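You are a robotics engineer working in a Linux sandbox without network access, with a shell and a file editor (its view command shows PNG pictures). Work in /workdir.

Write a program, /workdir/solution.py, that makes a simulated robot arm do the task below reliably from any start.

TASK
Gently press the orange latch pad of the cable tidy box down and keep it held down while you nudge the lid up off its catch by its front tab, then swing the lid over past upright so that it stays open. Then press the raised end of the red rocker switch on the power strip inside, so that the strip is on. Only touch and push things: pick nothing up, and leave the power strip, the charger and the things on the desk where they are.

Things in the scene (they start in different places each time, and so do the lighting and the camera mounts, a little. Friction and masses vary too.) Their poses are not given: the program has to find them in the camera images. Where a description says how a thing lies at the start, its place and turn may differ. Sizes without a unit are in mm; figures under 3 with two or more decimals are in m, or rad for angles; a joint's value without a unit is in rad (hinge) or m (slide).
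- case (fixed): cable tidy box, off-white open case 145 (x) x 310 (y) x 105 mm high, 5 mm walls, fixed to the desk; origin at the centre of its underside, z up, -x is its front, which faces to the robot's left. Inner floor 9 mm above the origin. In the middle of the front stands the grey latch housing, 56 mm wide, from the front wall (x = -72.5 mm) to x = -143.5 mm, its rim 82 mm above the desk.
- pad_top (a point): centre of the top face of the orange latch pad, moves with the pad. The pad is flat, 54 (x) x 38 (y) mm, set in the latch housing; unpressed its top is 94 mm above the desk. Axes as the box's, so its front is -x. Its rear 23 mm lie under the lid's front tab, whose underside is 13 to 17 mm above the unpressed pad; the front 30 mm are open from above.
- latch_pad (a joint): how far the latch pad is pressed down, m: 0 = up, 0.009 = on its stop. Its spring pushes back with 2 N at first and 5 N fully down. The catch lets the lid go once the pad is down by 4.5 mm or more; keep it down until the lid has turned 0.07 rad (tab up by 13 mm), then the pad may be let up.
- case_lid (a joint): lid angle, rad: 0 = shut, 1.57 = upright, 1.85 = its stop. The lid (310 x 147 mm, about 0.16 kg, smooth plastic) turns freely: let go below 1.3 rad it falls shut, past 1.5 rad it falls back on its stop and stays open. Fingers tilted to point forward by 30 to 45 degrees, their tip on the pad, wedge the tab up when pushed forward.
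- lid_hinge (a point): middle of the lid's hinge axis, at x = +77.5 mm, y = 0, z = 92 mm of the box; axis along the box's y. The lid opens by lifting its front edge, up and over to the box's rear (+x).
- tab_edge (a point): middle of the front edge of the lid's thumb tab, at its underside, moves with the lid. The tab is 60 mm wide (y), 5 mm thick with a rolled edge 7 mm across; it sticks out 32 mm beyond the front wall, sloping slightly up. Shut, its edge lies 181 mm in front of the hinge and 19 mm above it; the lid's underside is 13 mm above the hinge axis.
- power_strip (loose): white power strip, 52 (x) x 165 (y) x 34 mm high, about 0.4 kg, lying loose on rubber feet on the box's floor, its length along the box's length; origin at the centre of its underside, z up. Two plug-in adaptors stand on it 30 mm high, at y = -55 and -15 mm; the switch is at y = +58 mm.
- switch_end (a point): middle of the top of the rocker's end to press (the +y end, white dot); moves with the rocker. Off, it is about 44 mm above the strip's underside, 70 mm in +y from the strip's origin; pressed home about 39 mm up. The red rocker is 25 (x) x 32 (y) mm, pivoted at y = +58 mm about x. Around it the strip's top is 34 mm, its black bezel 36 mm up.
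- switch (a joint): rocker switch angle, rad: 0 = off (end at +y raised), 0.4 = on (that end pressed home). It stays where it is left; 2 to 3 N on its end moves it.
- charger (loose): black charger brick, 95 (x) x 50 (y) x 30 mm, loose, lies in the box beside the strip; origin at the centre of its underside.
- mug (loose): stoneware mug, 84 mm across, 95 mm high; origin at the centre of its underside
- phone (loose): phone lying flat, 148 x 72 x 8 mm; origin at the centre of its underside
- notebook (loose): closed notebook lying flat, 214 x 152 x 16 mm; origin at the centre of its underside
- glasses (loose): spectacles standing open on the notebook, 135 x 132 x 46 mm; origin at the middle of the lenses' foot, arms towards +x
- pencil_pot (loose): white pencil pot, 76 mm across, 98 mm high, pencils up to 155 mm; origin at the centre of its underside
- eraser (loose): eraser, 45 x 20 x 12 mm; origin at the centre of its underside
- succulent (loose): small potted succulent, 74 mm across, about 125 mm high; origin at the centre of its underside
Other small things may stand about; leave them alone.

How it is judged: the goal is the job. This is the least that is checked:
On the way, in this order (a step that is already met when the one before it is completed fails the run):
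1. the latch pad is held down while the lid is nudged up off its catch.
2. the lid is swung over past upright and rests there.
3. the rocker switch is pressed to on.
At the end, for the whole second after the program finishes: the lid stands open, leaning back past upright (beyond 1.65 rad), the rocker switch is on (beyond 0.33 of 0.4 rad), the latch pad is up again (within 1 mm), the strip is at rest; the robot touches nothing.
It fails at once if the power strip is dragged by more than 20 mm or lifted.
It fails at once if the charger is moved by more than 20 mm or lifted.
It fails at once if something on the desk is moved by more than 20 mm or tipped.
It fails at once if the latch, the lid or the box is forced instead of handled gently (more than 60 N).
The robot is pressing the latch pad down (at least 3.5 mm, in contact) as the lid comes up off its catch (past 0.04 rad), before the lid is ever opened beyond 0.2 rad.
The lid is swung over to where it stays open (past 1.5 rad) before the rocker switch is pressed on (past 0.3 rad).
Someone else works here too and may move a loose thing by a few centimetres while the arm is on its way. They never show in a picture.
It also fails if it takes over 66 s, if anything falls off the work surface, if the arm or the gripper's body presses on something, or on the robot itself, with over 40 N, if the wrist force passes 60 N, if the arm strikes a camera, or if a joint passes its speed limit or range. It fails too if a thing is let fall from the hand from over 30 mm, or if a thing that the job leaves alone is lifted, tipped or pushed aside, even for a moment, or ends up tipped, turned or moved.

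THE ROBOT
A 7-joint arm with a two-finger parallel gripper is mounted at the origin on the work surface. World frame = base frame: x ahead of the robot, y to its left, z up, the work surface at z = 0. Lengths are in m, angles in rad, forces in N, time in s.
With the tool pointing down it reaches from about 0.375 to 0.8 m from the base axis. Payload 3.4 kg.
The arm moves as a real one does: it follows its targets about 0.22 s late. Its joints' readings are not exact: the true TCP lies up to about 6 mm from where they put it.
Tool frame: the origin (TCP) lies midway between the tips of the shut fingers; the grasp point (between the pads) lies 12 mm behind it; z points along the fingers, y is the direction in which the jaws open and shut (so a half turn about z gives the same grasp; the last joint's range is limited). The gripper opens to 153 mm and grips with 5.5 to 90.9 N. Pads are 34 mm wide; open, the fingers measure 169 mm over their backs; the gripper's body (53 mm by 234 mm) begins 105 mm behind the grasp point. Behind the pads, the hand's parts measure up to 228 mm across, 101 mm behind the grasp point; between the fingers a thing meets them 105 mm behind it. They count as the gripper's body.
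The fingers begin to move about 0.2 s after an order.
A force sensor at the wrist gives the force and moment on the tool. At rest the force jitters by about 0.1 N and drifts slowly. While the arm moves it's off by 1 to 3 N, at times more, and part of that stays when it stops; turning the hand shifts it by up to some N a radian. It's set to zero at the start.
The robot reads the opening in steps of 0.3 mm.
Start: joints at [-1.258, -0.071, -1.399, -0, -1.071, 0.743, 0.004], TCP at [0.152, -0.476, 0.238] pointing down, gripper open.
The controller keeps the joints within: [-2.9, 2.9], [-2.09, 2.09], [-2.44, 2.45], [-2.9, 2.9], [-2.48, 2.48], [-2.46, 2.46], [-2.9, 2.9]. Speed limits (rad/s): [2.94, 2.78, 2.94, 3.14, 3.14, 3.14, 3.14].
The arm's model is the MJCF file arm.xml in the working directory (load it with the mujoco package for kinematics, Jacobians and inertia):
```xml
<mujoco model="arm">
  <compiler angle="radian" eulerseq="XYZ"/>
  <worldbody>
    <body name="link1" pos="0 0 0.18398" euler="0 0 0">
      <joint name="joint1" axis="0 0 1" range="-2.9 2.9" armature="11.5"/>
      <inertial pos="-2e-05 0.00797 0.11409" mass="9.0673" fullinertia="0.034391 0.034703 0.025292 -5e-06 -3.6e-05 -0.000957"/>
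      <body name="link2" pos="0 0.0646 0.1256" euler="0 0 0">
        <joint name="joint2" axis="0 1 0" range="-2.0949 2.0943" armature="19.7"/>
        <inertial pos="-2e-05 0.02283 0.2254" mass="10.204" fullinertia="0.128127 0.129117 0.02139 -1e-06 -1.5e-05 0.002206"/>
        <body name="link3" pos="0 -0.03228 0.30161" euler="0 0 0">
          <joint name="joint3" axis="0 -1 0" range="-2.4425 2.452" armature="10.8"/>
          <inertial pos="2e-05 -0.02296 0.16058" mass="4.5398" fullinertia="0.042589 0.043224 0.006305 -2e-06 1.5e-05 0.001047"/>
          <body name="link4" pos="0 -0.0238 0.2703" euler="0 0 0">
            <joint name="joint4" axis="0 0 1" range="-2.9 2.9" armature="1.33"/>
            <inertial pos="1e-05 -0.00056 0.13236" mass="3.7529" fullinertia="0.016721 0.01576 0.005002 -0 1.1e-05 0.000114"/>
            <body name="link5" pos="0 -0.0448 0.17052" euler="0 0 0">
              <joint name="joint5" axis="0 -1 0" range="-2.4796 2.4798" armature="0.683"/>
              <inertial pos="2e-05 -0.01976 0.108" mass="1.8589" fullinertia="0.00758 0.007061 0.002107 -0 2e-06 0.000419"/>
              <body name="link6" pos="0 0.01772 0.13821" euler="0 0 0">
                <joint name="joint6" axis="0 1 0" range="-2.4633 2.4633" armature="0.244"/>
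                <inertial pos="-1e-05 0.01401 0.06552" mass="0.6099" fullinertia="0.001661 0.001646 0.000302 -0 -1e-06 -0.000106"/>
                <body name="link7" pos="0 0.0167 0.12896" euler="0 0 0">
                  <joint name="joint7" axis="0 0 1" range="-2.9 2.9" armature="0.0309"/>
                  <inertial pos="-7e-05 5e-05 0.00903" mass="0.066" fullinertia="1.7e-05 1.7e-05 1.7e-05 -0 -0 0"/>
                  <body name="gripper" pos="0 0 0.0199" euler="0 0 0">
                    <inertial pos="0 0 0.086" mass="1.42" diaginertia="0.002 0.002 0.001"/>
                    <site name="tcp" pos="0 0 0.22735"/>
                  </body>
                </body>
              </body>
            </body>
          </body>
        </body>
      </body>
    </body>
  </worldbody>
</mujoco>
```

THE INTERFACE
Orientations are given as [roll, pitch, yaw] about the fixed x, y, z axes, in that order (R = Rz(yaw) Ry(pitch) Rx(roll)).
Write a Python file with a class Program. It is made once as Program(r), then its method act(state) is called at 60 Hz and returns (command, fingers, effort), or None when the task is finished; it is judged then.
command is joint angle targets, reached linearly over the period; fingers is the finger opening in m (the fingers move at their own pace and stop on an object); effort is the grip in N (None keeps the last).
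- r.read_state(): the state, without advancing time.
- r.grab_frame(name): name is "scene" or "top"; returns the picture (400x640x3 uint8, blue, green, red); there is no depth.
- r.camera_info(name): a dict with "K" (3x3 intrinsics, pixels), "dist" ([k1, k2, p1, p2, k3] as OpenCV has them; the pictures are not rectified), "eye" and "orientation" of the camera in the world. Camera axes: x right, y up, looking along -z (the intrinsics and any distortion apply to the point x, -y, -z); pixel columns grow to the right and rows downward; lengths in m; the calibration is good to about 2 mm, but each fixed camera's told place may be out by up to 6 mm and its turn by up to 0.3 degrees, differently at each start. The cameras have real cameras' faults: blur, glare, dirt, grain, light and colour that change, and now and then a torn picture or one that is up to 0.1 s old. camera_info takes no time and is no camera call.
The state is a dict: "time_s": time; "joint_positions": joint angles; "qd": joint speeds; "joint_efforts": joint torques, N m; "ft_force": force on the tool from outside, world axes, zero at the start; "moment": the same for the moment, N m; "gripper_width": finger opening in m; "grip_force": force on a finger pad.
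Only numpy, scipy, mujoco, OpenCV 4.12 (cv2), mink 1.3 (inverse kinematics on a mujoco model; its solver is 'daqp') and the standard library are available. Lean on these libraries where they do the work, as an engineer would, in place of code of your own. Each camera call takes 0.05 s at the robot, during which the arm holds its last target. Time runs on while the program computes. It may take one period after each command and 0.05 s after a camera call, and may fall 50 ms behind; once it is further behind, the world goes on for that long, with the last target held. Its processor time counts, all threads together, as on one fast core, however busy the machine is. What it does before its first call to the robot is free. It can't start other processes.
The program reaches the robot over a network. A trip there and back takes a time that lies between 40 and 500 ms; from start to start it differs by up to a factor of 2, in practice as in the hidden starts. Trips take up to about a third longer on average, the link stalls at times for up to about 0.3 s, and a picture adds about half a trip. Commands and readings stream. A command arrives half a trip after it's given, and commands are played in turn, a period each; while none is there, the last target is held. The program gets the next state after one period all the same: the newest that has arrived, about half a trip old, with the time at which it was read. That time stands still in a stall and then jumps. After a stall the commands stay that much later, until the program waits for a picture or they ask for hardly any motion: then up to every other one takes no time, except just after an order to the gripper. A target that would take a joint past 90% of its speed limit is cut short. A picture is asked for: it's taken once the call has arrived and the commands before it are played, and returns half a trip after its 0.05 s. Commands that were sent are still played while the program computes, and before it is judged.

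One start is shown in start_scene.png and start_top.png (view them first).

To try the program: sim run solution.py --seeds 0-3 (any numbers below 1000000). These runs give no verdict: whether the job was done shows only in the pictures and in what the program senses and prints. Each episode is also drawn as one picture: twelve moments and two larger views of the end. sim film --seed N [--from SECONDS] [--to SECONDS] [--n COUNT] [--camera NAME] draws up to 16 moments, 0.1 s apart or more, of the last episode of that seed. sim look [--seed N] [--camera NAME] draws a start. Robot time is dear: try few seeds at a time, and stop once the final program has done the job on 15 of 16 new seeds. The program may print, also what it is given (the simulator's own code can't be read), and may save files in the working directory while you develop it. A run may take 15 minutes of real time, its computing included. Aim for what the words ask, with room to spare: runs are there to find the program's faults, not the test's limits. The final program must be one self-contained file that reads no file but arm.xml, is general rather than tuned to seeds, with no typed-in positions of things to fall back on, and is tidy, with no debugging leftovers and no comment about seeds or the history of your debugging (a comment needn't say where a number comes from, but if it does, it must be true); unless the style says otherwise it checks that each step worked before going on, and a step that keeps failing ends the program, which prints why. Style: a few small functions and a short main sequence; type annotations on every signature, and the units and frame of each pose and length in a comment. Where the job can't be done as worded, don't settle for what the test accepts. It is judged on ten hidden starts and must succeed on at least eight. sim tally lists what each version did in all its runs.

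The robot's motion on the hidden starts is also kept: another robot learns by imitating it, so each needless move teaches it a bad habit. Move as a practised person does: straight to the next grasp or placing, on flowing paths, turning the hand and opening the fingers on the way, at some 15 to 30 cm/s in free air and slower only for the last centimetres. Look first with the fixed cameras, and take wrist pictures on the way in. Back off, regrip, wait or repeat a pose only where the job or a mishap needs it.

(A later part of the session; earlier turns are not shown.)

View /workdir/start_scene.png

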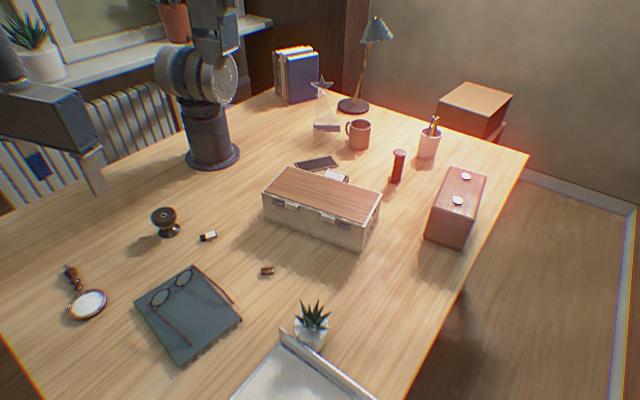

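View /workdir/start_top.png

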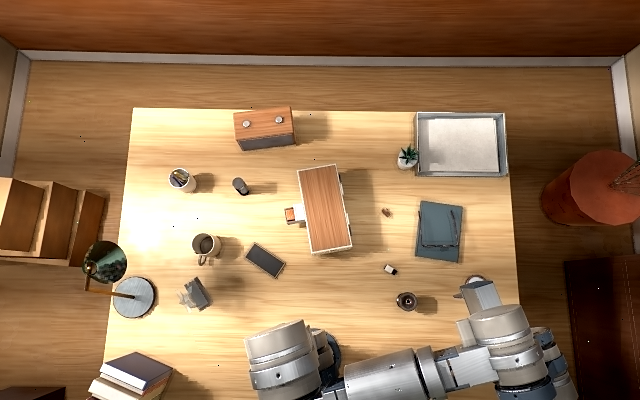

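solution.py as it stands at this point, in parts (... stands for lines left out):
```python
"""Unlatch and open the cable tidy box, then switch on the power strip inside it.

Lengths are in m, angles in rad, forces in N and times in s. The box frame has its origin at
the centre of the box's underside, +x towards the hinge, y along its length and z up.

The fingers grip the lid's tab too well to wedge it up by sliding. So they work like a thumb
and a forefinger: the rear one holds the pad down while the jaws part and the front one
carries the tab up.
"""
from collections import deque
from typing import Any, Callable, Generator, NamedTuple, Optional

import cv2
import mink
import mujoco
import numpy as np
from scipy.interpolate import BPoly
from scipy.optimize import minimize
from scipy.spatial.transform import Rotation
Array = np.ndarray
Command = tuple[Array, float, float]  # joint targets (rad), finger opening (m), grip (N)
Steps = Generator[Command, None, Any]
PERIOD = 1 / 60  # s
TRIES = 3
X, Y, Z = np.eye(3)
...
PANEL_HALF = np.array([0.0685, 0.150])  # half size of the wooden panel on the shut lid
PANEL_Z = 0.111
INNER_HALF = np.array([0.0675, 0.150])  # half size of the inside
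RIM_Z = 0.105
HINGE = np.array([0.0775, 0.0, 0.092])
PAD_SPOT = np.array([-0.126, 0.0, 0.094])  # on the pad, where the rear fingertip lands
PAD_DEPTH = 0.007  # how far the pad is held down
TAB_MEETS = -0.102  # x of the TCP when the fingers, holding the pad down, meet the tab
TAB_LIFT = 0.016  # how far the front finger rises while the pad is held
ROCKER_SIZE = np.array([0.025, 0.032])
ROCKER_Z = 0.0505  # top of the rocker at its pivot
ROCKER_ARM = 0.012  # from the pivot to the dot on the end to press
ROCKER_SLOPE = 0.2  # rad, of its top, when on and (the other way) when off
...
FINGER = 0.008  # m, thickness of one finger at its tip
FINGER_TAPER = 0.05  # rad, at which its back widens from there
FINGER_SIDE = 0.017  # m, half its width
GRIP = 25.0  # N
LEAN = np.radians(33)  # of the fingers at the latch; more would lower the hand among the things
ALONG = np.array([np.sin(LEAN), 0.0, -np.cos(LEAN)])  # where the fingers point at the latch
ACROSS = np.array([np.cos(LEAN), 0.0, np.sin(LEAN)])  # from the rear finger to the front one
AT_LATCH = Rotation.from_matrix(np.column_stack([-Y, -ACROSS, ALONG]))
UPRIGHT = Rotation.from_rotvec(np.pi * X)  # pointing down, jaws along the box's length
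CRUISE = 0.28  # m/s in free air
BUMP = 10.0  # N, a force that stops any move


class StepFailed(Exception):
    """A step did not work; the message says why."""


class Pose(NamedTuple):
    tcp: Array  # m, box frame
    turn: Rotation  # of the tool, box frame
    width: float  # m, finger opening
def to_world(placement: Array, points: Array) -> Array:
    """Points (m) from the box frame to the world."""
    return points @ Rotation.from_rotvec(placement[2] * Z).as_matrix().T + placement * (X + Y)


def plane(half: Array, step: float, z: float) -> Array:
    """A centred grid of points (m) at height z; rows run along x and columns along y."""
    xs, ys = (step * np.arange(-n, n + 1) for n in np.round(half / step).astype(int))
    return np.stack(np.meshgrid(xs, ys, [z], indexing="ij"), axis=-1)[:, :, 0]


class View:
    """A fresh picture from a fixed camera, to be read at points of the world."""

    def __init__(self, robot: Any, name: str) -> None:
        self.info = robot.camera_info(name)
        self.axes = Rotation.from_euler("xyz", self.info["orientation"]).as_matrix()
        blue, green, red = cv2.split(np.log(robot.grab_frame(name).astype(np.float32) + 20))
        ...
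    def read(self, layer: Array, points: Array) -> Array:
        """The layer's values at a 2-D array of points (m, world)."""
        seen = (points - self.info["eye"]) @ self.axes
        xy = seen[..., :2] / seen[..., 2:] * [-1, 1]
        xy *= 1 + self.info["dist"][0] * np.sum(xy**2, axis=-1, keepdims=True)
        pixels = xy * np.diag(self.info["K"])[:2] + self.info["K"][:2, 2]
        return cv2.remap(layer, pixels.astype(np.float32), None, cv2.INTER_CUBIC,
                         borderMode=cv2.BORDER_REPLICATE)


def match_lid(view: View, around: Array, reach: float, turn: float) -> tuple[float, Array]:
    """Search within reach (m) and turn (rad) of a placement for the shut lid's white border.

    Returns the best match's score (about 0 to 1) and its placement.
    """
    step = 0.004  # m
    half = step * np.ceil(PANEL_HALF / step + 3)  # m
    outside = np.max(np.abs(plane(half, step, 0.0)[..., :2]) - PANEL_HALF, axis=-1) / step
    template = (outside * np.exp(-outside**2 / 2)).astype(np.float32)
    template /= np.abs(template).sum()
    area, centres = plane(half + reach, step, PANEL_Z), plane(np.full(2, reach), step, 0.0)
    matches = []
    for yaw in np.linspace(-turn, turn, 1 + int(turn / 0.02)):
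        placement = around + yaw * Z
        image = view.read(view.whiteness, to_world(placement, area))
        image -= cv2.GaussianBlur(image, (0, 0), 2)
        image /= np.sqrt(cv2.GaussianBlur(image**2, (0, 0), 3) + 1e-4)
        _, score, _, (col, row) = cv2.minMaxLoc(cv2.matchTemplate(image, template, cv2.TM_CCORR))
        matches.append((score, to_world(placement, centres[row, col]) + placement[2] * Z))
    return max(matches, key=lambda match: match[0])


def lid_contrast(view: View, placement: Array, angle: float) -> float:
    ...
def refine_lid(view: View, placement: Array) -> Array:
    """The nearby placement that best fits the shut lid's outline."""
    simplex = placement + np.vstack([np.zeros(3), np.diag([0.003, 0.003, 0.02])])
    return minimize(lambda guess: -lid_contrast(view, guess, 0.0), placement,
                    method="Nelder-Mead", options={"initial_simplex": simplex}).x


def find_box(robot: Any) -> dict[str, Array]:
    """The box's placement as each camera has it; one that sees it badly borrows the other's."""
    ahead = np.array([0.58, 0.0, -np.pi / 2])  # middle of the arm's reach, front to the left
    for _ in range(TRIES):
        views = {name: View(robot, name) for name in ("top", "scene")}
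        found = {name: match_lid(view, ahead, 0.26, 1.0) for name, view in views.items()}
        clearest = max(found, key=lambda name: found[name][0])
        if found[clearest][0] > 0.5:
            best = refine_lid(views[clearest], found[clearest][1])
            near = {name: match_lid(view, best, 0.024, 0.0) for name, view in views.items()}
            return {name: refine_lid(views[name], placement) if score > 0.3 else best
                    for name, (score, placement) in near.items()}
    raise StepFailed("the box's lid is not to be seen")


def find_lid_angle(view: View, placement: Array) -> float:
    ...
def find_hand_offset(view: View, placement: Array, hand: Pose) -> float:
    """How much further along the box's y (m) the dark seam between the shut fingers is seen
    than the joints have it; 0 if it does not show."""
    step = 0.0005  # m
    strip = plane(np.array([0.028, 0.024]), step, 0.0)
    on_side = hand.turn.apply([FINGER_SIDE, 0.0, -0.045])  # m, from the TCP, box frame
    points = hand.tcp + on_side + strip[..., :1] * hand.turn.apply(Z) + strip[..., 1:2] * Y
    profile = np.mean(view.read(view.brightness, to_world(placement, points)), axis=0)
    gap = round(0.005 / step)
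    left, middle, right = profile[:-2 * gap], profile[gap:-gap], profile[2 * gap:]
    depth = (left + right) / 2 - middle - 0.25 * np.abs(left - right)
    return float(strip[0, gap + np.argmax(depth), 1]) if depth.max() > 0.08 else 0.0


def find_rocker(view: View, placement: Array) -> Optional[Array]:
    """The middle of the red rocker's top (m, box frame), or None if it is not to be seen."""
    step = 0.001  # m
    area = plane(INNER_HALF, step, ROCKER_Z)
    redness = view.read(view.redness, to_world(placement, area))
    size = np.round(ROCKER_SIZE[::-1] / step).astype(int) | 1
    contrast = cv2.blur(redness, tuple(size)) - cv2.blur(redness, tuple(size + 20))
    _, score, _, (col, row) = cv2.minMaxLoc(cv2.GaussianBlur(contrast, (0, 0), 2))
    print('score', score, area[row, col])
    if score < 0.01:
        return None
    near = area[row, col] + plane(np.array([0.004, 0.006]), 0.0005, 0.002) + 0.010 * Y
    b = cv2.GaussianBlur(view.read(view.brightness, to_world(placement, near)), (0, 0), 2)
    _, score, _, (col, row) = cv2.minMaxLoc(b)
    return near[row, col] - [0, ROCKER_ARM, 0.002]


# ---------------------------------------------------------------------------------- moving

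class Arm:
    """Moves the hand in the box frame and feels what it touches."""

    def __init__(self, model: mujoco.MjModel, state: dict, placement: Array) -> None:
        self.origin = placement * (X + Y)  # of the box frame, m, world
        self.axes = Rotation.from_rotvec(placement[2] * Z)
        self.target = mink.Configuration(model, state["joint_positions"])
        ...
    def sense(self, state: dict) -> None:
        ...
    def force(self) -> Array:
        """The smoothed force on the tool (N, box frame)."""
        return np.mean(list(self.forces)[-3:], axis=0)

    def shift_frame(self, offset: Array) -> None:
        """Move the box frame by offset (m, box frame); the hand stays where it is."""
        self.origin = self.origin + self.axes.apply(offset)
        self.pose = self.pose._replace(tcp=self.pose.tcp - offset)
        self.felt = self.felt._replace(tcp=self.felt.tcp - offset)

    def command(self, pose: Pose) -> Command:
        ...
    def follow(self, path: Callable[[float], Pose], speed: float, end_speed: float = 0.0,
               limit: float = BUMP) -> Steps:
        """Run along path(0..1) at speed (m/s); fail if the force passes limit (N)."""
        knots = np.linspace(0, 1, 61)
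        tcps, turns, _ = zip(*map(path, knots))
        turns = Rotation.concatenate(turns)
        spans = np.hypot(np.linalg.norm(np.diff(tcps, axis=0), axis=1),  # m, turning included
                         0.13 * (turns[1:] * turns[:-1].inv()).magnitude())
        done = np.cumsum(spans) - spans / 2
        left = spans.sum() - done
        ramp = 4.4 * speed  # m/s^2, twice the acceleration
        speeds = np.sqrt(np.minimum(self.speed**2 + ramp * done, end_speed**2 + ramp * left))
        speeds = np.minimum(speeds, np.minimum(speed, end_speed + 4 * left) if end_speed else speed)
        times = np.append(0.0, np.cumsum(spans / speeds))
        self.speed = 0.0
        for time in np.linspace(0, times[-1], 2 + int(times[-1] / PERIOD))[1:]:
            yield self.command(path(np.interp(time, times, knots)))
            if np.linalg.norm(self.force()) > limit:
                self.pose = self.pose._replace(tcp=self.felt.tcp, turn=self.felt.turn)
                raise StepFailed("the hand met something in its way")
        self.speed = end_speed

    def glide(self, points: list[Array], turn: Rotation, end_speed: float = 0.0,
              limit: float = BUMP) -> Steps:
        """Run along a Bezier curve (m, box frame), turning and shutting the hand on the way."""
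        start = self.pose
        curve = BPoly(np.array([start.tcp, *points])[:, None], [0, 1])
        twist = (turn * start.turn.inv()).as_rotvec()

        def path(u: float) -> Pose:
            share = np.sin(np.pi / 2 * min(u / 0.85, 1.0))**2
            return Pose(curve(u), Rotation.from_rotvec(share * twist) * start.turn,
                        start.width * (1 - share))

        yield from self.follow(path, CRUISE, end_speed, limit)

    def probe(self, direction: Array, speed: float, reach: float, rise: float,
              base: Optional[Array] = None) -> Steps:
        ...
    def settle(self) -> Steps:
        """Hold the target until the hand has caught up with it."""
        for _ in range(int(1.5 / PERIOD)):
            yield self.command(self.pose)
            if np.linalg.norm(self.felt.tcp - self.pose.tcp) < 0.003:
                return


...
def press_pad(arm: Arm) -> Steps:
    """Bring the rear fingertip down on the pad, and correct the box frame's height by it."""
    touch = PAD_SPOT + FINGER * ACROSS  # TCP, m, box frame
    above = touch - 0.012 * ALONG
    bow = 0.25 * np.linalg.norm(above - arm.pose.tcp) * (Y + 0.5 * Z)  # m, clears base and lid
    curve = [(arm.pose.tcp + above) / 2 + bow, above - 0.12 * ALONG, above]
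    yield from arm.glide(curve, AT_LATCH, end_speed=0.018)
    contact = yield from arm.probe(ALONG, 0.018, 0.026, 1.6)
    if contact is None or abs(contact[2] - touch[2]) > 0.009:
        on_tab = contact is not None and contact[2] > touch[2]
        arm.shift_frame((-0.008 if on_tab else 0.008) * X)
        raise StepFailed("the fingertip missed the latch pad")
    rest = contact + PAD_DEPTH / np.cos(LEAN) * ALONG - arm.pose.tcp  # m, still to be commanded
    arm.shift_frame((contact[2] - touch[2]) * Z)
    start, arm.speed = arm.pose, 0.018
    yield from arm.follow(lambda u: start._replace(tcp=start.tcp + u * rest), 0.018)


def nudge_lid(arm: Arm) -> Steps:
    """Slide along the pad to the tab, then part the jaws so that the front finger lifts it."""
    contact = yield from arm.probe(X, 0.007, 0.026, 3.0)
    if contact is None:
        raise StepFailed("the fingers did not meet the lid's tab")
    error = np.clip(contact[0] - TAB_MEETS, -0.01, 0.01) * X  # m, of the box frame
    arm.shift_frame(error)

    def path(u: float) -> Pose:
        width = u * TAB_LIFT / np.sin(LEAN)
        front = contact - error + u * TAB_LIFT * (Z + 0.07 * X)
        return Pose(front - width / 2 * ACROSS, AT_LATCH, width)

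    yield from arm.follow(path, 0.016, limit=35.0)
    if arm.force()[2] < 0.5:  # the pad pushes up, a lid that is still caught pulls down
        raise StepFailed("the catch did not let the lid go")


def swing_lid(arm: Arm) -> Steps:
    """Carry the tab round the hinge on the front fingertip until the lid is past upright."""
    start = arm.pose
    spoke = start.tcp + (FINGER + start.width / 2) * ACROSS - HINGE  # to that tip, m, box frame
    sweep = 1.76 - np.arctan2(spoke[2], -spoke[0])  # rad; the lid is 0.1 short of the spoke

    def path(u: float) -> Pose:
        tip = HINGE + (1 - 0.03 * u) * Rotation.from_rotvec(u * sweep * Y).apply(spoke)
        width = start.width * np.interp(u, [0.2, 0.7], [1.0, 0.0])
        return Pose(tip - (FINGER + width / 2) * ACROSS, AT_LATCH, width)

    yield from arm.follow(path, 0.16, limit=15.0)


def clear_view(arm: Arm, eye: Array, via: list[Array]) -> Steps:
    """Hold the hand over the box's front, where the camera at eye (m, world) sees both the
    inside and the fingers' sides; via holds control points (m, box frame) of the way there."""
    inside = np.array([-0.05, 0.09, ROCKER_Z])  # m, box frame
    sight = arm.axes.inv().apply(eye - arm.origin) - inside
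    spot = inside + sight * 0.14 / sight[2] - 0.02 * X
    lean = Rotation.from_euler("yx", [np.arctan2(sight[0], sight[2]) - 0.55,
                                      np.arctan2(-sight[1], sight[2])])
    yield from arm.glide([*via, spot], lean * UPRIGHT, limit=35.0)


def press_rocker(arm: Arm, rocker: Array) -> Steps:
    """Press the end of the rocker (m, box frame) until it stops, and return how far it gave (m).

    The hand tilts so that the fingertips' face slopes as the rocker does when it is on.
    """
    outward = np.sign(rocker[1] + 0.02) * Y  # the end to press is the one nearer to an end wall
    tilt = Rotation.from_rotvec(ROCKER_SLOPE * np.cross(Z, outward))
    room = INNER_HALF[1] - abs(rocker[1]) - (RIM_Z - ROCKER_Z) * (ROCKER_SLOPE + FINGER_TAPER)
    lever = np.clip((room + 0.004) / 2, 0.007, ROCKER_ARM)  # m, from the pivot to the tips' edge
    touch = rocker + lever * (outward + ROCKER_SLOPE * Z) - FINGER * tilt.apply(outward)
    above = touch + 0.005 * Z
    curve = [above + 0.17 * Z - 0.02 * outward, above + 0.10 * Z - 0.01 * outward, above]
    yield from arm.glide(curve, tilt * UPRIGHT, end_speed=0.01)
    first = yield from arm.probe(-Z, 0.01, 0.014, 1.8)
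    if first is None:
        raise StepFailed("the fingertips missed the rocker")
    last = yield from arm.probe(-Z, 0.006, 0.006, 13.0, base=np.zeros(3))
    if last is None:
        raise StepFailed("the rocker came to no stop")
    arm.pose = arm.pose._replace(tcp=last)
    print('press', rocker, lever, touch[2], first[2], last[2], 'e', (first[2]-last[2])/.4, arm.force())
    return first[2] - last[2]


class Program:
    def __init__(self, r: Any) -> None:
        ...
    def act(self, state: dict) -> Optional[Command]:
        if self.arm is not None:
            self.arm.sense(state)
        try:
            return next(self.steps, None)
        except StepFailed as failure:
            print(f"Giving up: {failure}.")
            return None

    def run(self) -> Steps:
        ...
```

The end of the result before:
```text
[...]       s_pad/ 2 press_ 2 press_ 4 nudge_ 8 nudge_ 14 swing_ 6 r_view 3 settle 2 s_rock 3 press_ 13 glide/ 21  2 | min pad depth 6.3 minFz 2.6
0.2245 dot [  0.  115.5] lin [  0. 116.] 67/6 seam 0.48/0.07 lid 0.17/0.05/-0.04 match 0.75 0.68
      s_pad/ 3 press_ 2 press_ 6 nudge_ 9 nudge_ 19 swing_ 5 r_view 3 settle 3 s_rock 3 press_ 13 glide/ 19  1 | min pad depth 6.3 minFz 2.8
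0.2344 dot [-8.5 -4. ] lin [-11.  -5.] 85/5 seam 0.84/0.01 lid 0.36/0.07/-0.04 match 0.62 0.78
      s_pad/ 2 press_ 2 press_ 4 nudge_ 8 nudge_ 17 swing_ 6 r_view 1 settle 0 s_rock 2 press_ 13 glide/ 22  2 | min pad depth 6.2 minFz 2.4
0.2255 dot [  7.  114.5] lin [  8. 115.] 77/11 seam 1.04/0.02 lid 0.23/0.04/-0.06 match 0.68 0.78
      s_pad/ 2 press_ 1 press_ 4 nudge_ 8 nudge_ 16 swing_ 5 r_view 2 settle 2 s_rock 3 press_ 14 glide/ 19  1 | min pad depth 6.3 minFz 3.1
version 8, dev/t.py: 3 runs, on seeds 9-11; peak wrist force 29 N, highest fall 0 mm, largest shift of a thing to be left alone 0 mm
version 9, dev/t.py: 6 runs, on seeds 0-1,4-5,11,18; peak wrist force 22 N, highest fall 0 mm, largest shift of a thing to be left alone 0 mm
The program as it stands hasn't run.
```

```bash
cd /workdir; cat > solution.py <<'E'
"""Unlatch and open the cable tidy box, then switch on the power strip inside it.

The box frame has its origin at the centre of the box's underside, +x towards the hinge,
y along its length and z up. A placement is the box's [x (m), y (m), yaw (rad)] in the world.

The fingers grip the lid's tab too well to wedge it up by sliding. So they work like a thumb
and a forefinger: the rear one holds the pad down while the jaws part and the front one
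carries the tab up.
"""
from collections import deque
from typing import Any, Callable, Generator, NamedTuple, Optional

import cv2
import mink
import mujoco
import numpy as np
from scipy.interpolate import BPoly
from scipy.optimize import minimize
from scipy.spatial.transform import Rotation

Array = np.ndarray
Command = tuple[Array, float, float]  # joint targets (rad), finger opening (m), grip (N)
Steps = Generator[Command, None, Any]

PERIOD = 1 / 60  # s
TRIES = 3
X, Y, Z = np.eye(3)

# The box and the switch: m, box frame.
PANEL_HALF = np.array([0.0685, 0.150])  # half size of the wooden panel on the shut lid
PANEL_Z = 0.111
INNER_HALF = np.array([0.0675, 0.150])  # half size of the inside
RIM_Z = 0.105
HINGE = np.array([0.0775, 0.0, 0.092])
PAD_SPOT = np.array([-0.122, 0.0, 0.094])  # on the pad, where the rear fingertip lands
PAD_DEPTH = 0.007  # how far the pad is held down
TAB_MEETS = -0.0987  # x of the TCP when the fingers, holding the pad down, meet the tab
TAB_LIFT = 0.016  # how far the front finger rises while the pad is held
ROCKER_SIZE = np.array([0.025, 0.032])
ROCKER_Z = 0.0505  # top of the rocker over its pivot
ROCKER_ARM = 0.012  # from the pivot to the middle of the end to press
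ROCKER_SLOPE = 0.2  # rad; its top slopes this much down to that end when on, and up when off

# The hand. Directions and orientations are in the box frame.
FINGER = 0.008  # m, thickness of one finger at its tip
FINGER_TAPER = 0.05  # rad, at which it thickens from there
FINGER_SIDE = 0.017  # m, half its width
LEAN = np.radians(31)  # of the fingers at the latch; more would lower the hand among the things
ALONG = np.array([np.sin(LEAN), 0.0, -np.cos(LEAN)])  # where the fingers point at the latch
ACROSS = np.array([np.cos(LEAN), 0.0, np.sin(LEAN)])  # from the rear finger to the front one
AT_LATCH = Rotation.from_matrix(np.column_stack([-Y, -ACROSS, ALONG]))
UPRIGHT = Rotation.from_rotvec(np.pi * X)  # pointing down, jaws along the box's length
CRUISE = 0.28  # m/s in free air
GRIP = 25.0  # N
BUMP = 12.0  # N, a force that stops a move
LOADED = 35.0  # N, the same for a move that starts out pressing on something


class StepFailed(Exception):
    """A step did not work; the message says why."""


class Pose(NamedTuple):
    tcp: Array  # m, box frame
    turn: Rotation  # of the tool, box frame
    width: float  # m, finger opening


# ---------------------------------------------------------------------------------- seeing

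def to_world(placement: Array, points: Array) -> Array:
    """Points (m) from the box frame to the world."""
    return points @ Rotation.from_rotvec(placement[2] * Z).as_matrix().T + placement * (X + Y)


def plane(half: Array, step: float, z: float) -> Array:
    """A centred grid of points at height z, x down the rows and y along them (all in m)."""
    xs, ys = (step * np.arange(-n, n + 1) for n in np.round(half / step).astype(int))
    return np.stack(np.meshgrid(xs, ys, [z], indexing="ij"), axis=-1)[:, :, 0]


class View:
    """A fresh picture from a fixed camera, to be read at points of the world."""

    def __init__(self, robot: Any, name: str) -> None:
        self.info = robot.camera_info(name)
        self.axes = Rotation.from_euler("xyz", self.info["orientation"]).as_matrix()
        blue, green, red = cv2.split(robot.grab_frame(name).astype(np.float32) + 20)
        self.whiteness = np.log(blue) - 0.4 * np.log(red)
        self.brightness = np.log(green)
        self.redness = red - green

    def read(self, layer: Array, points: Array) -> Array:
        """The layer's values at a 2-D array of points (m, world)."""
        seen = (points - self.info["eye"]) @ self.axes
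        xy = seen[..., :2] / seen[..., 2:] * [-1, 1]
        xy *= 1 + self.info["dist"][0] * np.sum(xy**2, axis=-1, keepdims=True)
        pixels = xy * np.diag(self.info["K"])[:2] + self.info["K"][:2, 2]
        return cv2.remap(layer, pixels.astype(np.float32), None, cv2.INTER_CUBIC,
                         borderMode=cv2.BORDER_REPLICATE)


def match_lid(view: View, around: Array, reach: float, turn: float) -> tuple[float, Array]:
    """Search within reach (m) and turn (rad) of a placement for the shut lid's white border.

    Returns the best match's score (about 0 to 1) and its placement.
    """
    step = 0.004  # m
    half = step * np.ceil(PANEL_HALF / step + 3)  # m
    outside = np.max(np.abs(plane(half, step, 0.0)[..., :2]) - PANEL_HALF, axis=-1) / step
    template = (outside * np.exp(-outside**2 / 2)).astype(np.float32)
    template /= np.abs(template).sum()
    area, centres = plane(half + reach, step, PANEL_Z), plane(np.full(2, reach), step, 0.0)
    matches = []
    for yaw in np.linspace(-turn, turn, 1 + int(turn / 0.02)):
        placement = around + yaw * Z
        image = view.read(view.whiteness, to_world(placement, area))
        image -= cv2.GaussianBlur(image, (0, 0), 2)
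        image /= np.sqrt(cv2.GaussianBlur(image**2, (0, 0), 3) + 1e-4)
        _, score, _, (col, row) = cv2.minMaxLoc(cv2.matchTemplate(image, template, cv2.TM_CCORR))
        matches.append((score, to_world(placement, centres[row, col]) + placement[2] * Z))
    return max(matches, key=lambda match: match[0])


def lid_contrast(view: View, placement: Array, angle: float) -> float:
    """How much whiter the lid's border is than its wood, taking it to be at angle (rad)."""
    run, end = np.linspace(-0.9, 0.9, 60), np.ones(60)
    outline = np.hstack([(end, run), (-end, run), (run, end), (run, -end)]).T
    rings = np.array([outline * (PANEL_HALF + gap) for gap in (-0.0025, 0.0025)])
    rings = np.insert(rings, 2, PANEL_Z, axis=-1)  # m, box frame
    rings = HINGE + (rings - HINGE) @ Rotation.from_rotvec(angle * Y).as_matrix().T
    wood, border = view.read(view.whiteness, to_world(placement, rings))
    return float(np.mean(border - wood))


def refine_lid(view: View, placement: Array) -> Array:
    """The nearby placement that best fits the shut lid's outline."""
    simplex = placement + np.vstack([np.zeros(3), np.diag([0.003, 0.003, 0.02])])
    return minimize(lambda guess: -lid_contrast(view, guess, 0.0), placement,
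                    method="Nelder-Mead", options={"initial_simplex": simplex}).x


def find_box(robot: Any) -> dict[str, Array]:
    """The box's placement as each camera has it; one that sees it badly borrows the other's."""
    ahead = np.array([0.58, 0.0, -np.pi / 2])  # middle of the arm's reach, front to the left
    for _ in range(TRIES):
        views = {name: View(robot, name) for name in ("top", "scene")}
        found = {name: match_lid(view, ahead, 0.26, 1.0) for name, view in views.items()}
        clearest = max(found, key=lambda name: found[name][0])
        if found[clearest][0] > 0.5:
            best = refine_lid(views[clearest], found[clearest][1])
            near = {name: match_lid(view, best, 0.024, 0.0) for name, view in views.items()}
            return {name: refine_lid(views[name], placement) if score > 0.3 else best
                    for name, (score, placement) in near.items()}
    raise StepFailed("the box's lid is not to be seen")


def lid_fell_short(view: View, placement: Array) -> bool:
    """Whether the lid is seen shut or standing upright rather than leaning back."""
    angles = [0.0, *np.arange(1.3, 1.95, 0.01)]  # rad, where it can rest
    contrast, angle = max((lid_contrast(view, placement, angle), angle) for angle in angles)
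    return contrast > 0.1 and angle < 1.65


def find_rocker(view: View, placement: Array) -> Array:
    """The middle of the red rocker's top (m, box frame)."""
    step = 0.001  # m
    area = plane(INNER_HALF, step, ROCKER_Z)
    size = tuple(np.round(ROCKER_SIZE[::-1] / step).astype(int) | 1)
    redness = cv2.blur(view.read(view.redness, to_world(placement, area)), size)
    _, peak, _, (col, row) = cv2.minMaxLoc(cv2.GaussianBlur(redness, (0, 0), 2))
    if peak - np.median(redness) < 15:
        raise StepFailed("the red rocker is not to be seen")
    return area[row, col]


def find_hand_offset(view: View, placement: Array, hand: Pose) -> float:
    """How much further along the box's y (m) the dark seam between the shut fingers is seen
    than the joints have it; 0 if it does not show."""
    step = 0.0005  # m
    patch = plane(np.array([0.028, 0.024]), step, 0.0)
    centre = hand.tcp + hand.turn.apply([FINGER_SIDE, 0.0, -0.045])  # m, box frame
    points = centre + patch[..., :1] * hand.turn.apply(Z) + patch[..., 1:2] * Y
    profile = np.mean(view.read(view.brightness, to_world(placement, points)), axis=0)
    gap = round(0.005 / step)
    left, middle, right = profile[:-2 * gap], profile[gap:-gap], profile[2 * gap:]
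    depth = (left + right) / 2 - middle - 0.25 * np.abs(left - right)
    return float(patch[0, gap + np.argmax(depth), 1]) if depth.max() > 0.08 else 0.0


# ---------------------------------------------------------------------------------- moving

class Arm:
    """Moves the hand in the box frame and feels what it touches."""

    def __init__(self, model: mujoco.MjModel, state: dict, placement: Array) -> None:
        self.origin = placement * (X + Y)  # of the box frame, m, world
        self.axes = Rotation.from_rotvec(placement[2] * Z)
        self.target = mink.Configuration(model, state["joint_positions"])
        self.actual = mink.Configuration(model, state["joint_positions"])
        self.task = mink.FrameTask("tcp", "site", 1.0, 0.3, lm_damping=1.0)
        self.forces: deque[Array] = deque(maxlen=36)  # N, box frame, newest last
        self.speed = 0.0  # m/s, at the end of the last move
        self.sense(state)
        self.pose = self.felt  # the last one commanded

    def sense(self, state: dict) -> None:
        """Take in the newest reading."""
        self.actual.update(state["joint_positions"])
        tool = self.actual.get_transform_frame_to_world("tcp", "site")
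        self.felt = Pose(self.axes.inv().apply(tool.translation() - self.origin),
                         self.axes.inv() * Rotation.from_matrix(tool.rotation().as_matrix()),
                         state["gripper_width"])
        self.forces.append(self.axes.inv().apply(state["ft_force"]))

    def force(self) -> Array:
        """The smoothed force on the tool (N, box frame)."""
        return np.mean(list(self.forces)[-3:], axis=0)

    def shift_frame(self, offset: Array) -> None:
        """Move the box frame by offset (m, box frame); the hand stays where it is."""
        self.origin = self.origin + self.axes.apply(offset)
        self.pose = self.pose._replace(tcp=self.pose.tcp - offset)
        self.felt = self.felt._replace(tcp=self.felt.tcp - offset)

    def command(self, pose: Pose) -> Command:
        """The command that takes the hand to a nearby pose."""
        self.pose = pose
        self.task.set_target(mink.SE3.from_rotation_and_translation(
            mink.SO3.from_matrix((self.axes * pose.turn).as_matrix()),
            self.origin + self.axes.apply(pose.tcp)))
        for _ in range(2):
            velocity = mink.solve_ik(self.target, [self.task], PERIOD, "daqp", damping=1e-4)
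            self.target.integrate_inplace(velocity, PERIOD)
        return self.target.q, pose.width, GRIP

    def follow(self, path: Callable[[float], Pose], speed: float, end_speed: float = 0.0,
               limit: float = BUMP) -> Steps:
        """Run along path(0..1) at speed (m/s); fail if the force passes limit (N)."""
        knots = np.linspace(0, 1, 61)
        tcps, turns, _ = zip(*map(path, knots))
        turns = Rotation.concatenate(turns)
        spans = np.hypot(np.linalg.norm(np.diff(tcps, axis=0), axis=1),  # m, turning included
                         0.13 * (turns[1:] * turns[:-1].inv()).magnitude()) + 1e-9
        done = np.cumsum(spans) - spans / 2  # m
        left = spans.sum() - done  # m
        ramp = 4.4 * speed  # m/s^2, twice the acceleration
        speeds = np.sqrt(np.minimum(self.speed**2 + ramp * done, end_speed**2 + ramp * left))
        speeds = np.minimum(speeds, np.minimum(speed, end_speed + 4 * left) if end_speed else speed)
        times = np.append(0.0, np.cumsum(spans / speeds))  # s
        self.speed = 0.0
        for time in np.linspace(0, times[-1], 2 + int(times[-1] / PERIOD))[1:]:
            yield self.command(path(np.interp(time, times, knots)))
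            if np.linalg.norm(self.force()) > limit:
                self.pose = self.felt
                raise StepFailed("the hand met something in its way")
        self.speed = end_speed

    def glide(self, points: list[Array], turn: Rotation, end_speed: float = 0.0,
              limit: float = BUMP) -> Steps:
        """Run along a Bezier curve (m, box frame), turning and shutting the hand on the way."""
        start = self.pose
        curve = BPoly(np.array([start.tcp, *points])[:, None], [0, 1])
        twist = (turn * start.turn.inv()).as_rotvec()

        def path(u: float) -> Pose:
            share = np.sin(np.pi / 2 * min(u / 0.85, 1.0))**2
            return Pose(curve(u), Rotation.from_rotvec(share * twist) * start.turn,
                        start.width * (1 - share))

        yield from self.follow(path, CRUISE, end_speed, limit)

    def probe(self, direction: Array, speed: float, reach: float, rise: float,
              base: Optional[Array] = None) -> Steps:
        """Creep along direction (box frame) at speed (m/s) until the opposing force has risen
        by rise (N) over base (N, box frame; by default the force of a moment before).

        Returns the TCP there (m, box frame), or None if nothing is met within reach (m).
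        The target never runs far ahead of the hand, so a stalled link does no harm.
        """
        start, gone, lead = self.pose, 0.0, 0.45 * speed  # gone and lead in m
        self.speed = 0.0
        for _ in range(int((reach / speed + 2.0) / PERIOD)):
            reached = (self.felt.tcp - start.tcp) @ direction  # m
            before = np.median(self.forces, axis=0) if base is None else base
            if (before - self.force()) @ direction > rise:
                self.forces = deque([self.force()], self.forces.maxlen)
                return start.tcp + reached * direction
            gone = np.clip(reached + lead, gone, min(gone + speed * PERIOD, reach))
            yield self.command(start._replace(tcp=start.tcp + gone * direction))
        return None

    def settle(self) -> Steps:
        """Hold the target until the hand has caught up with it."""
        for _ in range(int(1.5 / PERIOD)):
            yield self.command(self.pose)
            if np.linalg.norm(self.felt.tcp - self.pose.tcp) < 0.003:
                return

    def withdraw(self) -> Steps:
        """Draw the hand back along its fingers, far enough to leave the box."""
        away = self.pose.tcp - 0.09 * self.pose.turn.apply(Z) * (X + Z)  # m, box frame
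        yield from self.glide([away], self.pose.turn, limit=np.inf)


# ------------------------------------------------------------------------------- the steps

def press_pad(arm: Arm) -> Steps:
    """Press the pad with the rear fingertip, and correct the box frame's height by the touch."""
    touch = PAD_SPOT + FINGER * ACROSS  # TCP, m, box frame
    above = touch - 0.010 * ALONG
    bow = 0.25 * np.linalg.norm(above - arm.pose.tcp) * (Y + 0.5 * Z)  # m, clears base and lid
    curve = [(arm.pose.tcp + above) / 2 + bow, above - 0.12 * ALONG, above]
    try:
        yield from arm.glide(curve, AT_LATCH, end_speed=0.018)
        contact = yield from arm.probe(ALONG, 0.018, 0.020, 1.6)
        if contact is not None and contact[2] > touch[2] + 0.006:
            raise StepFailed("the fingers came down on the lid's tab")
    except StepFailed:
        arm.shift_frame(-0.010 * X)
        raise
    if contact is None or contact[2] < touch[2] - 0.006:
        arm.shift_frame(0.010 * X)
        raise StepFailed("the fingertip missed the latch pad")
    rest = contact + PAD_DEPTH / np.cos(LEAN) * ALONG - arm.pose.tcp  # m, still to be commanded
    arm.shift_frame((contact[2] - touch[2]) * Z)
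    start, arm.speed = arm.pose, 0.018
    yield from arm.follow(lambda u: start._replace(tcp=start.tcp + u * rest), 0.018)


def nudge_lid(arm: Arm) -> Steps:
    """Slide along the pad to the tab, then part the jaws so that the front finger lifts it."""
    contact = yield from arm.probe(X, 0.006, 0.026, 3.0)
    if contact is None:
        raise StepFailed("the fingers did not meet the lid's tab")
    error = np.clip(contact[0] - TAB_MEETS, -0.01, 0.01) * X  # m, of the box frame
    arm.shift_frame(error)

    def path(u: float) -> Pose:
        width = u * TAB_LIFT / np.sin(LEAN)
        front = contact - error + u * TAB_LIFT * (Z + 0.07 * X)  # m, box frame
        return Pose(front - width / 2 * ACROSS, AT_LATCH, width)

    yield from arm.follow(path, 0.016, limit=LOADED)
    if arm.force()[2] < 0.0:  # the pad pushes up, a lid that is still caught pulls down
        raise StepFailed("the catch did not let the lid go")


def swing_lid(arm: Arm) -> Steps:
    """Carry the tab round the hinge on the front fingertip until the lid is past upright."""
    start = arm.pose
    spoke = start.tcp + (FINGER + start.width / 2) * ACROSS - HINGE  # to that tip, m, box frame
    sweep = 1.76 - np.arctan2(spoke[2], -spoke[0])  # rad; the lid ends 0.1 short of the spoke

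    def path(u: float) -> Pose:
        tip = HINGE + (1 - 0.03 * u) * Rotation.from_rotvec(u * sweep * Y).apply(spoke)
        width = start.width * np.interp(u, [0.2, 0.7], [1.0, 0.0])
        return Pose(tip - (FINGER + width / 2) * ACROSS, AT_LATCH, width)

    yield from arm.follow(path, 0.16, limit=15.0)


def clear_view(arm: Arm, eye: Array) -> Steps:
    """Hold the hand over the box's front, where the camera at eye (m, world) sees both the
    inside of the box and the fingers' sides."""
    inside = np.array([-0.05, 0.09, ROCKER_Z])  # m, box frame
    sight = arm.axes.inv().apply(eye - arm.origin) - inside  # m, box frame
    spot = inside + sight * 0.14 / sight[2] - 0.02 * X
    lean = Rotation.from_euler("yx", [np.arctan2(sight[0], sight[2]) - 0.55,
                                      np.arctan2(-sight[1], sight[2])])
    yield from arm.glide([spot], lean * UPRIGHT)


def press_rocker(arm: Arm, rocker: Array) -> Steps:
    """Press the raised end of the rocker (m, box frame) and feel it give and come to its stop.

    The hand tilts so that the fingertips' face slopes as the rocker does when it is on.
    """
    outward = Y if rocker[1] > -0.03 else -Y  # further back the strip only fits turned round
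    tilt = Rotation.from_rotvec(ROCKER_SLOPE * np.cross(Z, outward))
    room = INNER_HALF[1] - abs(rocker[1]) - (RIM_Z - ROCKER_Z) * (ROCKER_SLOPE + FINGER_TAPER)  # m
    lever = np.clip((room + 0.004) / 2, 0.007, ROCKER_ARM)  # m, from the pivot to the tips' edge
    touch = rocker + lever * (outward + ROCKER_SLOPE * Z) - FINGER * tilt.apply(outward)
    above = touch + 0.004 * Z  # TCP, m, box frame
    curve = [above + 0.17 * Z - 0.02 * outward, above + 0.10 * Z - 0.01 * outward, above]
    yield from arm.glide(curve, tilt * UPRIGHT, end_speed=0.01)
    first = yield from arm.probe(-Z, 0.01, 0.010, 1.8)
    if first is None:
        raise StepFailed("the fingertips missed the rocker")
    last = yield from arm.probe(-Z, 0.006, 0.006, 12.0, base=np.zeros(3))
    if last is None:
        raise StepFailed("the rocker came to no stop")
    arm.pose = arm.pose._replace(tcp=last)
    if first[2] - last[2] < 0.002 or last[2] > ROCKER_Z + 0.001:
        raise StepFailed("the rocker did not go home")


class Program:
    """Opens the lid, presses the switch and withdraws."""

    def __init__(self, r: Any) -> None:
        self.model = mujoco.MjModel.from_xml_path("arm.xml")
        self.robot = r
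        self.eye = r.camera_info("top")["eye"]  # m, world
        self.seen: dict[str, Array] = {}  # the box's placement by camera
        self.arm: Optional[Arm] = None
        self.steps = self.run()

    def act(self, state: dict) -> Optional[Command]:
        if self.arm is not None:
            self.arm.sense(state)
        try:
            return next(self.steps, None)
        except StepFailed as failure:
            print(f"Giving up: {failure}.")
            return None

    def run(self) -> Steps:
        self.seen = find_box(self.robot)
        placement = np.mean(list(self.seen.values()), axis=0)
        self.arm = Arm(self.model, self.robot.read_state(), placement)
        yield from self.persist(lambda _: self.open_lid())
        yield from self.persist(self.switch_on)
        yield from self.arm.withdraw()
        print("Done: the lid is open and the rocker is pressed home.")

    def persist(self, step: Callable[[int], Steps]) -> Steps:
        """Run step(attempt) until it works, backing off after each failure."""
        for attempt in range(TRIES):
            try:
                return (yield from step(attempt))
            except StepFailed as failure:
                print(f"Attempt {attempt + 1} failed: {failure}.")
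                yield from self.arm.withdraw()
                if attempt + 1 == TRIES:
                    raise

    def open_lid(self) -> Steps:
        yield from press_pad(self.arm)
        yield from nudge_lid(self.arm)
        yield from swing_lid(self.arm)
        yield from clear_view(self.arm, self.eye)
        if lid_fell_short(View(self.robot, "scene"), self.seen["scene"]):
            raise StepFailed("the lid did not stay open")

    def switch_on(self, attempt: int) -> Steps:
        """Find the rocker and the fingers in one picture and press; retries aim a little aside."""
        if attempt:
            yield from clear_view(self.arm, self.eye)
        yield from self.arm.settle()
        view = View(self.robot, "top")
        rocker = find_rocker(view, self.seen["top"])  # m, box frame
        self.arm.shift_frame(-find_hand_offset(view, self.seen["top"], self.arm.pose) * Y)
        yield from press_rocker(self.arm, rocker + (0.0, -0.004, 0.004)[attempt] * Y)
E
cat > dev/hook.py <<'E'

import pickle
np.set_printoptions(precision=1,suppress=True)
class _R:
    def __init__(s,r): s.r=r; s.ims=[]
    def __getattr__(s,n): return getattr(s.r,n)
    def grab_frame(s,n):
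        im=s.r.grab_frame(n); s.ims.append((n,im)); return im
_pr=Arm.probe
def _probe(s,*a,**k):
    c=yield from _pr(s,*a,**k); print('  probe',None if c is None else c*1e3,s.force()); return c
Arm.probe=_probe
_P=Program
class Program(_P):
    def __init__(s,r):
        super().__init__(_R(r)); s.log=[]
    def act(s,st):
        c=super().act(st); g=s.steps; tag=[]
        while g is not None and hasattr(g,'gi_code'): tag.append(g.gi_code.co_name); g=g.gi_yieldfrom
        a=s.arm
        if a: s.log.append(('/'.join(tag[-3:]),st['time_s'],a.pose.tcp,a.felt.tcp,a.forces[-1],a.pose.width,a.felt.width,st['joint_positions'],a.origin,st['grip_force']))
        if c is None:
            info={n:s.robot.camera_info(n) for n in('top','scene')}
            n='%.4f'%info['top']['eye'][0]; print('log',n)
            pickle.dump((info,s.robot.ims,s.log,s.seen),open(f'/workdir/data/f_{n}.pkl','wb'))
        return c
E
cat > dev/kin.py <<'E'
# offline: ideal arm over extreme box placements: IK error, joint range and speed
import sys; sys.path.insert(0,'.')
from solution import *
import itertools
m=mujoco.MjModel.from_xml_path('arm.xml'); q0=np.array([-1.258,-0.071,-1.399,0,-1.071,0.743,0.004]); lim=np.array([2.94,2.78,2.94,3.14,3.14,3.14,3.14])
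np.set_printoptions(precision=2,suppress=True,linewidth=170)
def probe(s,d,speed,reach,rise,base=None):
    t={0.018:.010,.01:.004}.get(speed,.012 if d[0] else .005); st=s.pose; s.speed=0
    for u in np.linspace(0,1,30): yield s.command(st._replace(tcp=st.tcp+u*t*d))
    return s.pose.tcp
Arm.probe=probe
for x,y,yaw in itertools.product((.42,.66),(-.2,.08),(-1.6,-.85)):
    S=lambda q:dict(joint_positions=q,gripper_width=.15,ft_force=np.array([0,0,1.]))
    a=Arm(m,S(q0),np.array([x,y,yaw]))
    def run():
        yield from press_pad(a); yield from nudge_lid(a); yield from swing_lid(a); yield from clear_view(a,np.array([.24,-.02,1.52])); yield from press_rocker(a,np.array([0,.117,ROCKER_Z])); yield from a.withdraw()
    Q=[];E=[];Rr=[];rad=[]
    for c in run():
        a.sense(S(c[0])); Q.append(c[0]); E.append(np.linalg.norm(a.felt.tcp-a.pose.tcp)); Rr.append((a.felt.turn*a.pose.turn.inv()).magnitude()); rad.append(np.linalg.norm((a.origin+a.axes.apply(a.pose.tcp))[:2]))
    Q=np.array(Q); print(x,y,yaw,'err %.1fmm %.3f v %.2f rmin %.2f'%(max(E)*1e3,max(Rr),(abs(np.diff(Q,axis=0))*60/lim).max(),min(rad)),Q.min(0),Q.max(0))
E
python dev/kin.py
```

```text
0.42 -0.2 -1.6 err 0.0mm 0.000 v 0.59 rmin 0.43 [-1.25 -0.3  -1.9  -0.65 -1.17  0.5  -1.86] [ 0.41  0.46 -1.11 -0.   -0.88  0.9   0.44]
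0.42 -0.2 -0.85 err 0.0mm 0.000 v 0.74 rmin 0.34 [-1.26 -1.12 -2.44 -0.68 -1.53  0.02 -2.4 ] [ 0.67  0.29 -1.29 -0.   -1.07  0.74  0.12]
0.42 0.08 -1.6 err 0.0mm 0.000 v 0.56 rmin 0.39 [-1.25 -0.37 -1.64 -0.5  -1.22  0.67 -1.42] [ 0.82  0.37 -1.22  0.03 -0.88  0.9   0.82]
0.42 0.08 -0.85 err 0.0mm 0.000 v 0.58 rmin 0.31 [-1.26 -0.7  -2.07 -0.59 -1.39  0.38 -1.93] [ 1.17  0.34 -1.24 -0.   -0.95  0.8   0.61]
0.66 -0.2 -1.6 err 15.1mm 0.023 v 2.14 rmin 0.49 [-1.25 -0.09 -1.43 -0.71 -1.08  0.63 -1.79] [ 0.27  1.49  0.15 -0.    0.    2.01  0.47]
0.66 -0.2 -0.85 err 0.0mm 0.000 v 0.89 rmin 0.45 [-1.25 -0.33 -2.01 -0.79 -1.14  0.17 -2.4 ] [ 0.38  0.99 -0.42 -0.   -0.58  1.31  0.28]
0.66 0.08 -1.6 err 0.2mm 0.001 v 0.71 rmin 0.47 [-1.25 -0.17 -1.47 -0.58 -1.12  0.72 -1.45] [ 0.59  1.34  0.01  0.03 -0.04  1.97  0.73]
0.66 0.08 -0.85 err 0.0mm 0.000 v 0.86 rmin 0.40 [-1.25 -0.39 -1.75 -0.7  -1.22  0.37 -2.06] [ 0.74  1.1  -0.25 -0.   -0.47  1.5   0.59]
```

```bash
cd /workdir; python - <<'E'
s=open('solution.py').read()
def rep(a,b):
    global s
    assert s.count(a)==1,a
    s=s.replace(a,b)
rep('''        self.task = mink.FrameTask("tcp", "site", 1.0, 0.3, lm_damping=1.0)
''','''        self.task = mink.FrameTask("tcp", "site", 1.0, 0.1, lm_damping=10.0)
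        self.elbow = mink.PostureTask(model, 0.002 * np.eye(7)[2])  # keeps it off its extremes
        self.elbow.set_target(state["joint_positions"])
''')
rep('''            velocity = mink.solve_ik(self.target, [self.task], PERIOD, "daqp", damping=1e-4)
''','''            velocity = mink.solve_ik(self.target, [self.task, self.elbow], PERIOD, "daqp", 1e-4)
''')
open('solution.py','w').write(s)
E
sed -i 's/itertools.product((.42,.66),(-.2,.08),(-1.6,-.85))/[*itertools.product((.44,.64),(-.19,.07),(-1.55,-.9)),(.66,-.2,-1.6),(.42,-.2,-.85),(.53,-.05,-1.2)]/' dev/kin.py; python dev/kin.py; sed -i 's/0.002 \* np.eye/0.0 * np.eye/' solution.py; python dev/kin.py;  sed -i 's/0.0 \* np.eye/0.002 * np.eye/' solution.py
```

```text
0.44 -0.19 -1.55 err 0.0mm 0.000 v 0.62 rmin 0.43 [-1.25 -0.26 -1.69 -0.66 -2.   -0.31 -1.87] [ 0.44  0.62 -0.8  -0.   -0.62  1.13  0.43]
0.44 -0.19 -0.9 err 0.0mm 0.001 v 0.99 rmin 0.36 [-1.26 -0.73 -2.19 -0.72 -2.48 -1.26 -2.37] [ 0.57  0.83 -0.52 -0.   -1.07  0.74  0.15]
0.44 0.07 -1.55 err 0.0mm 0.000 v 0.55 rmin 0.40 [-1.25 -0.32 -1.58 -0.52 -1.36  0.47 -1.48] [ 0.82  0.42 -1.12  0.02 -0.69  1.07  0.76]
0.44 0.07 -0.9 err 0.0mm 0.001 v 0.76 rmin 0.32 [-1.25 -0.55 -1.75 -0.59 -2.32 -0.72 -1.93] [ 1.11  0.69 -0.68  0.   -0.94  0.86  0.6 ]
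0.64 -0.19 -1.55 err 0.1mm 0.004 v 0.76 rmin 0.49 [-1.25 -0.11 -1.64 -0.71 -1.09  0.72 -1.82] [ 0.28  1.22 -0.21  0.    0.19  1.99  0.46]
0.64 -0.19 -0.9 err 0.0mm 0.001 v 1.02 rmin 0.45 [-1.25 -0.26 -1.78 -0.79 -1.92 -0.67 -2.34] [ 0.46  0.91 -0.5   0.    0.22  1.87  0.29]
0.64 0.07 -1.55 err 0.0mm 0.002 v 0.68 rmin 0.46 [-1.25 -0.18 -1.62 -0.59 -1.17  0.68 -1.5 ] [ 0.59  1.07 -0.47  0.01  0.32  2.    0.71]
0.64 0.07 -0.9 err 0.0mm 0.001 v 0.83 rmin 0.40 [-1.25 -0.34 -1.67 -0.69 -1.36  0.14 -2.01] [ 0.76  0.94 -0.53  0.    0.26  1.96  0.58]
0.66 -0.2 -1.6 err 1.6mm 0.056 v 1.11 rmin 0.49 [-1.25 -0.09 -1.64 -0.72 -1.08  0.73 -1.79] [ 0.24  1.41 -0.02  0.    0.03  1.94  0.47]
0.42 -0.2 -0.85 err 0.0mm 0.001 v 0.95 rmin 0.34 [-1.26 -0.86 -2.27 -0.71 -2.48 -1.29 -2.42] [ 0.56  0.77 -0.65 -0.   -1.07  0.74  0.12]
0.53 -0.05 -1.2 err 0.0mm 0.001 v 0.65 rmin 0.41 [-1.25 -0.32 -1.61 -0.64 -1.8  -0.17 -1.91] [ 0.69  0.69 -0.75  0.   -0.24  1.45  0.49]
0.44 -0.19 -1.55 err 0.0mm 0.000 v 0.58 rmin 0.43 [-1.25 -0.3  -1.89 -0.66 -1.17  0.49 -1.87] [ 0.43  0.5  -1.06 -0.   -0.86  0.92  0.41]
0.44 -0.19 -0.9 err 0.0mm 0.000 v 0.72 rmin 0.36 [-1.26 -0.97 -2.41 -0.69 -1.43  0.18 -2.34] [ 0.64  0.32 -1.27 -0.   -0.96  0.74  0.15]
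0.44 0.07 -1.55 err 0.0mm 0.000 v 0.55 rmin 0.40 [-1.25 -0.36 -1.63 -0.52 -1.22  0.67 -1.48] [ 0.81  0.43 -1.15  0.02 -0.86  0.91  0.76]
0.44 0.07 -0.9 err 0.0mm 0.000 v 0.58 rmin 0.32 [-1.25 -0.64 -2.02 -0.59 -1.35  0.39 -1.92] [ 1.1   0.39 -1.19  0.   -0.92  0.84  0.6 ]
0.64 -0.19 -1.55 err 0.1mm 0.001 v 0.82 rmin 0.49 [-1.25 -0.11 -1.5  -0.71 -1.09  0.59 -1.82] [ 0.3   1.3  -0.02  0.   -0.2   1.81  0.46]
0.64 -0.19 -0.9 err 0.0mm 0.000 v 0.85 rmin 0.45 [-1.25 -0.33 -2.   -0.78 -1.14  0.2  -2.34] [ 0.41  0.93 -0.5   0.   -0.62  1.25  0.29]
0.64 0.07 -1.55 err 0.0mm 0.001 v 0.66 rmin 0.46 [-1.25 -0.19 -1.48 -0.58 -1.13  0.71 -1.5 ] [ 0.61  1.13 -0.22  0.02 -0.42  1.57  0.71]
0.64 0.07 -0.9 err 0.0mm 0.000 v 0.81 rmin 0.40 [-1.25 -0.39 -1.75 -0.69 -1.21  0.39 -2.02] [ 0.75  1.01 -0.38  0.   -0.55  1.39  0.58]
0.66 -0.2 -1.6 err 1.6mm 0.056 v 1.07 rmin 0.49 [-1.25 -0.09 -1.43 -0.71 -1.08  0.63 -1.79] [0.27 1.45 0.01 0.   0.   1.94 0.47]
0.42 -0.2 -0.85 err 0.0mm 0.000 v 0.74 rmin 0.34 [-1.26 -1.12 -2.44 -0.68 -1.53  0.02 -2.4 ] [ 0.67  0.29 -1.29 -0.   -1.07  0.74  0.12]
0.53 -0.05 -1.2 err 0.0mm 0.000 v 0.60 rmin 0.41 [-1.25 -0.36 -1.81 -0.65 -1.2   0.44 -1.91] [ 0.67  0.64 -0.88  0.   -0.78  1.03  0.49]
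```

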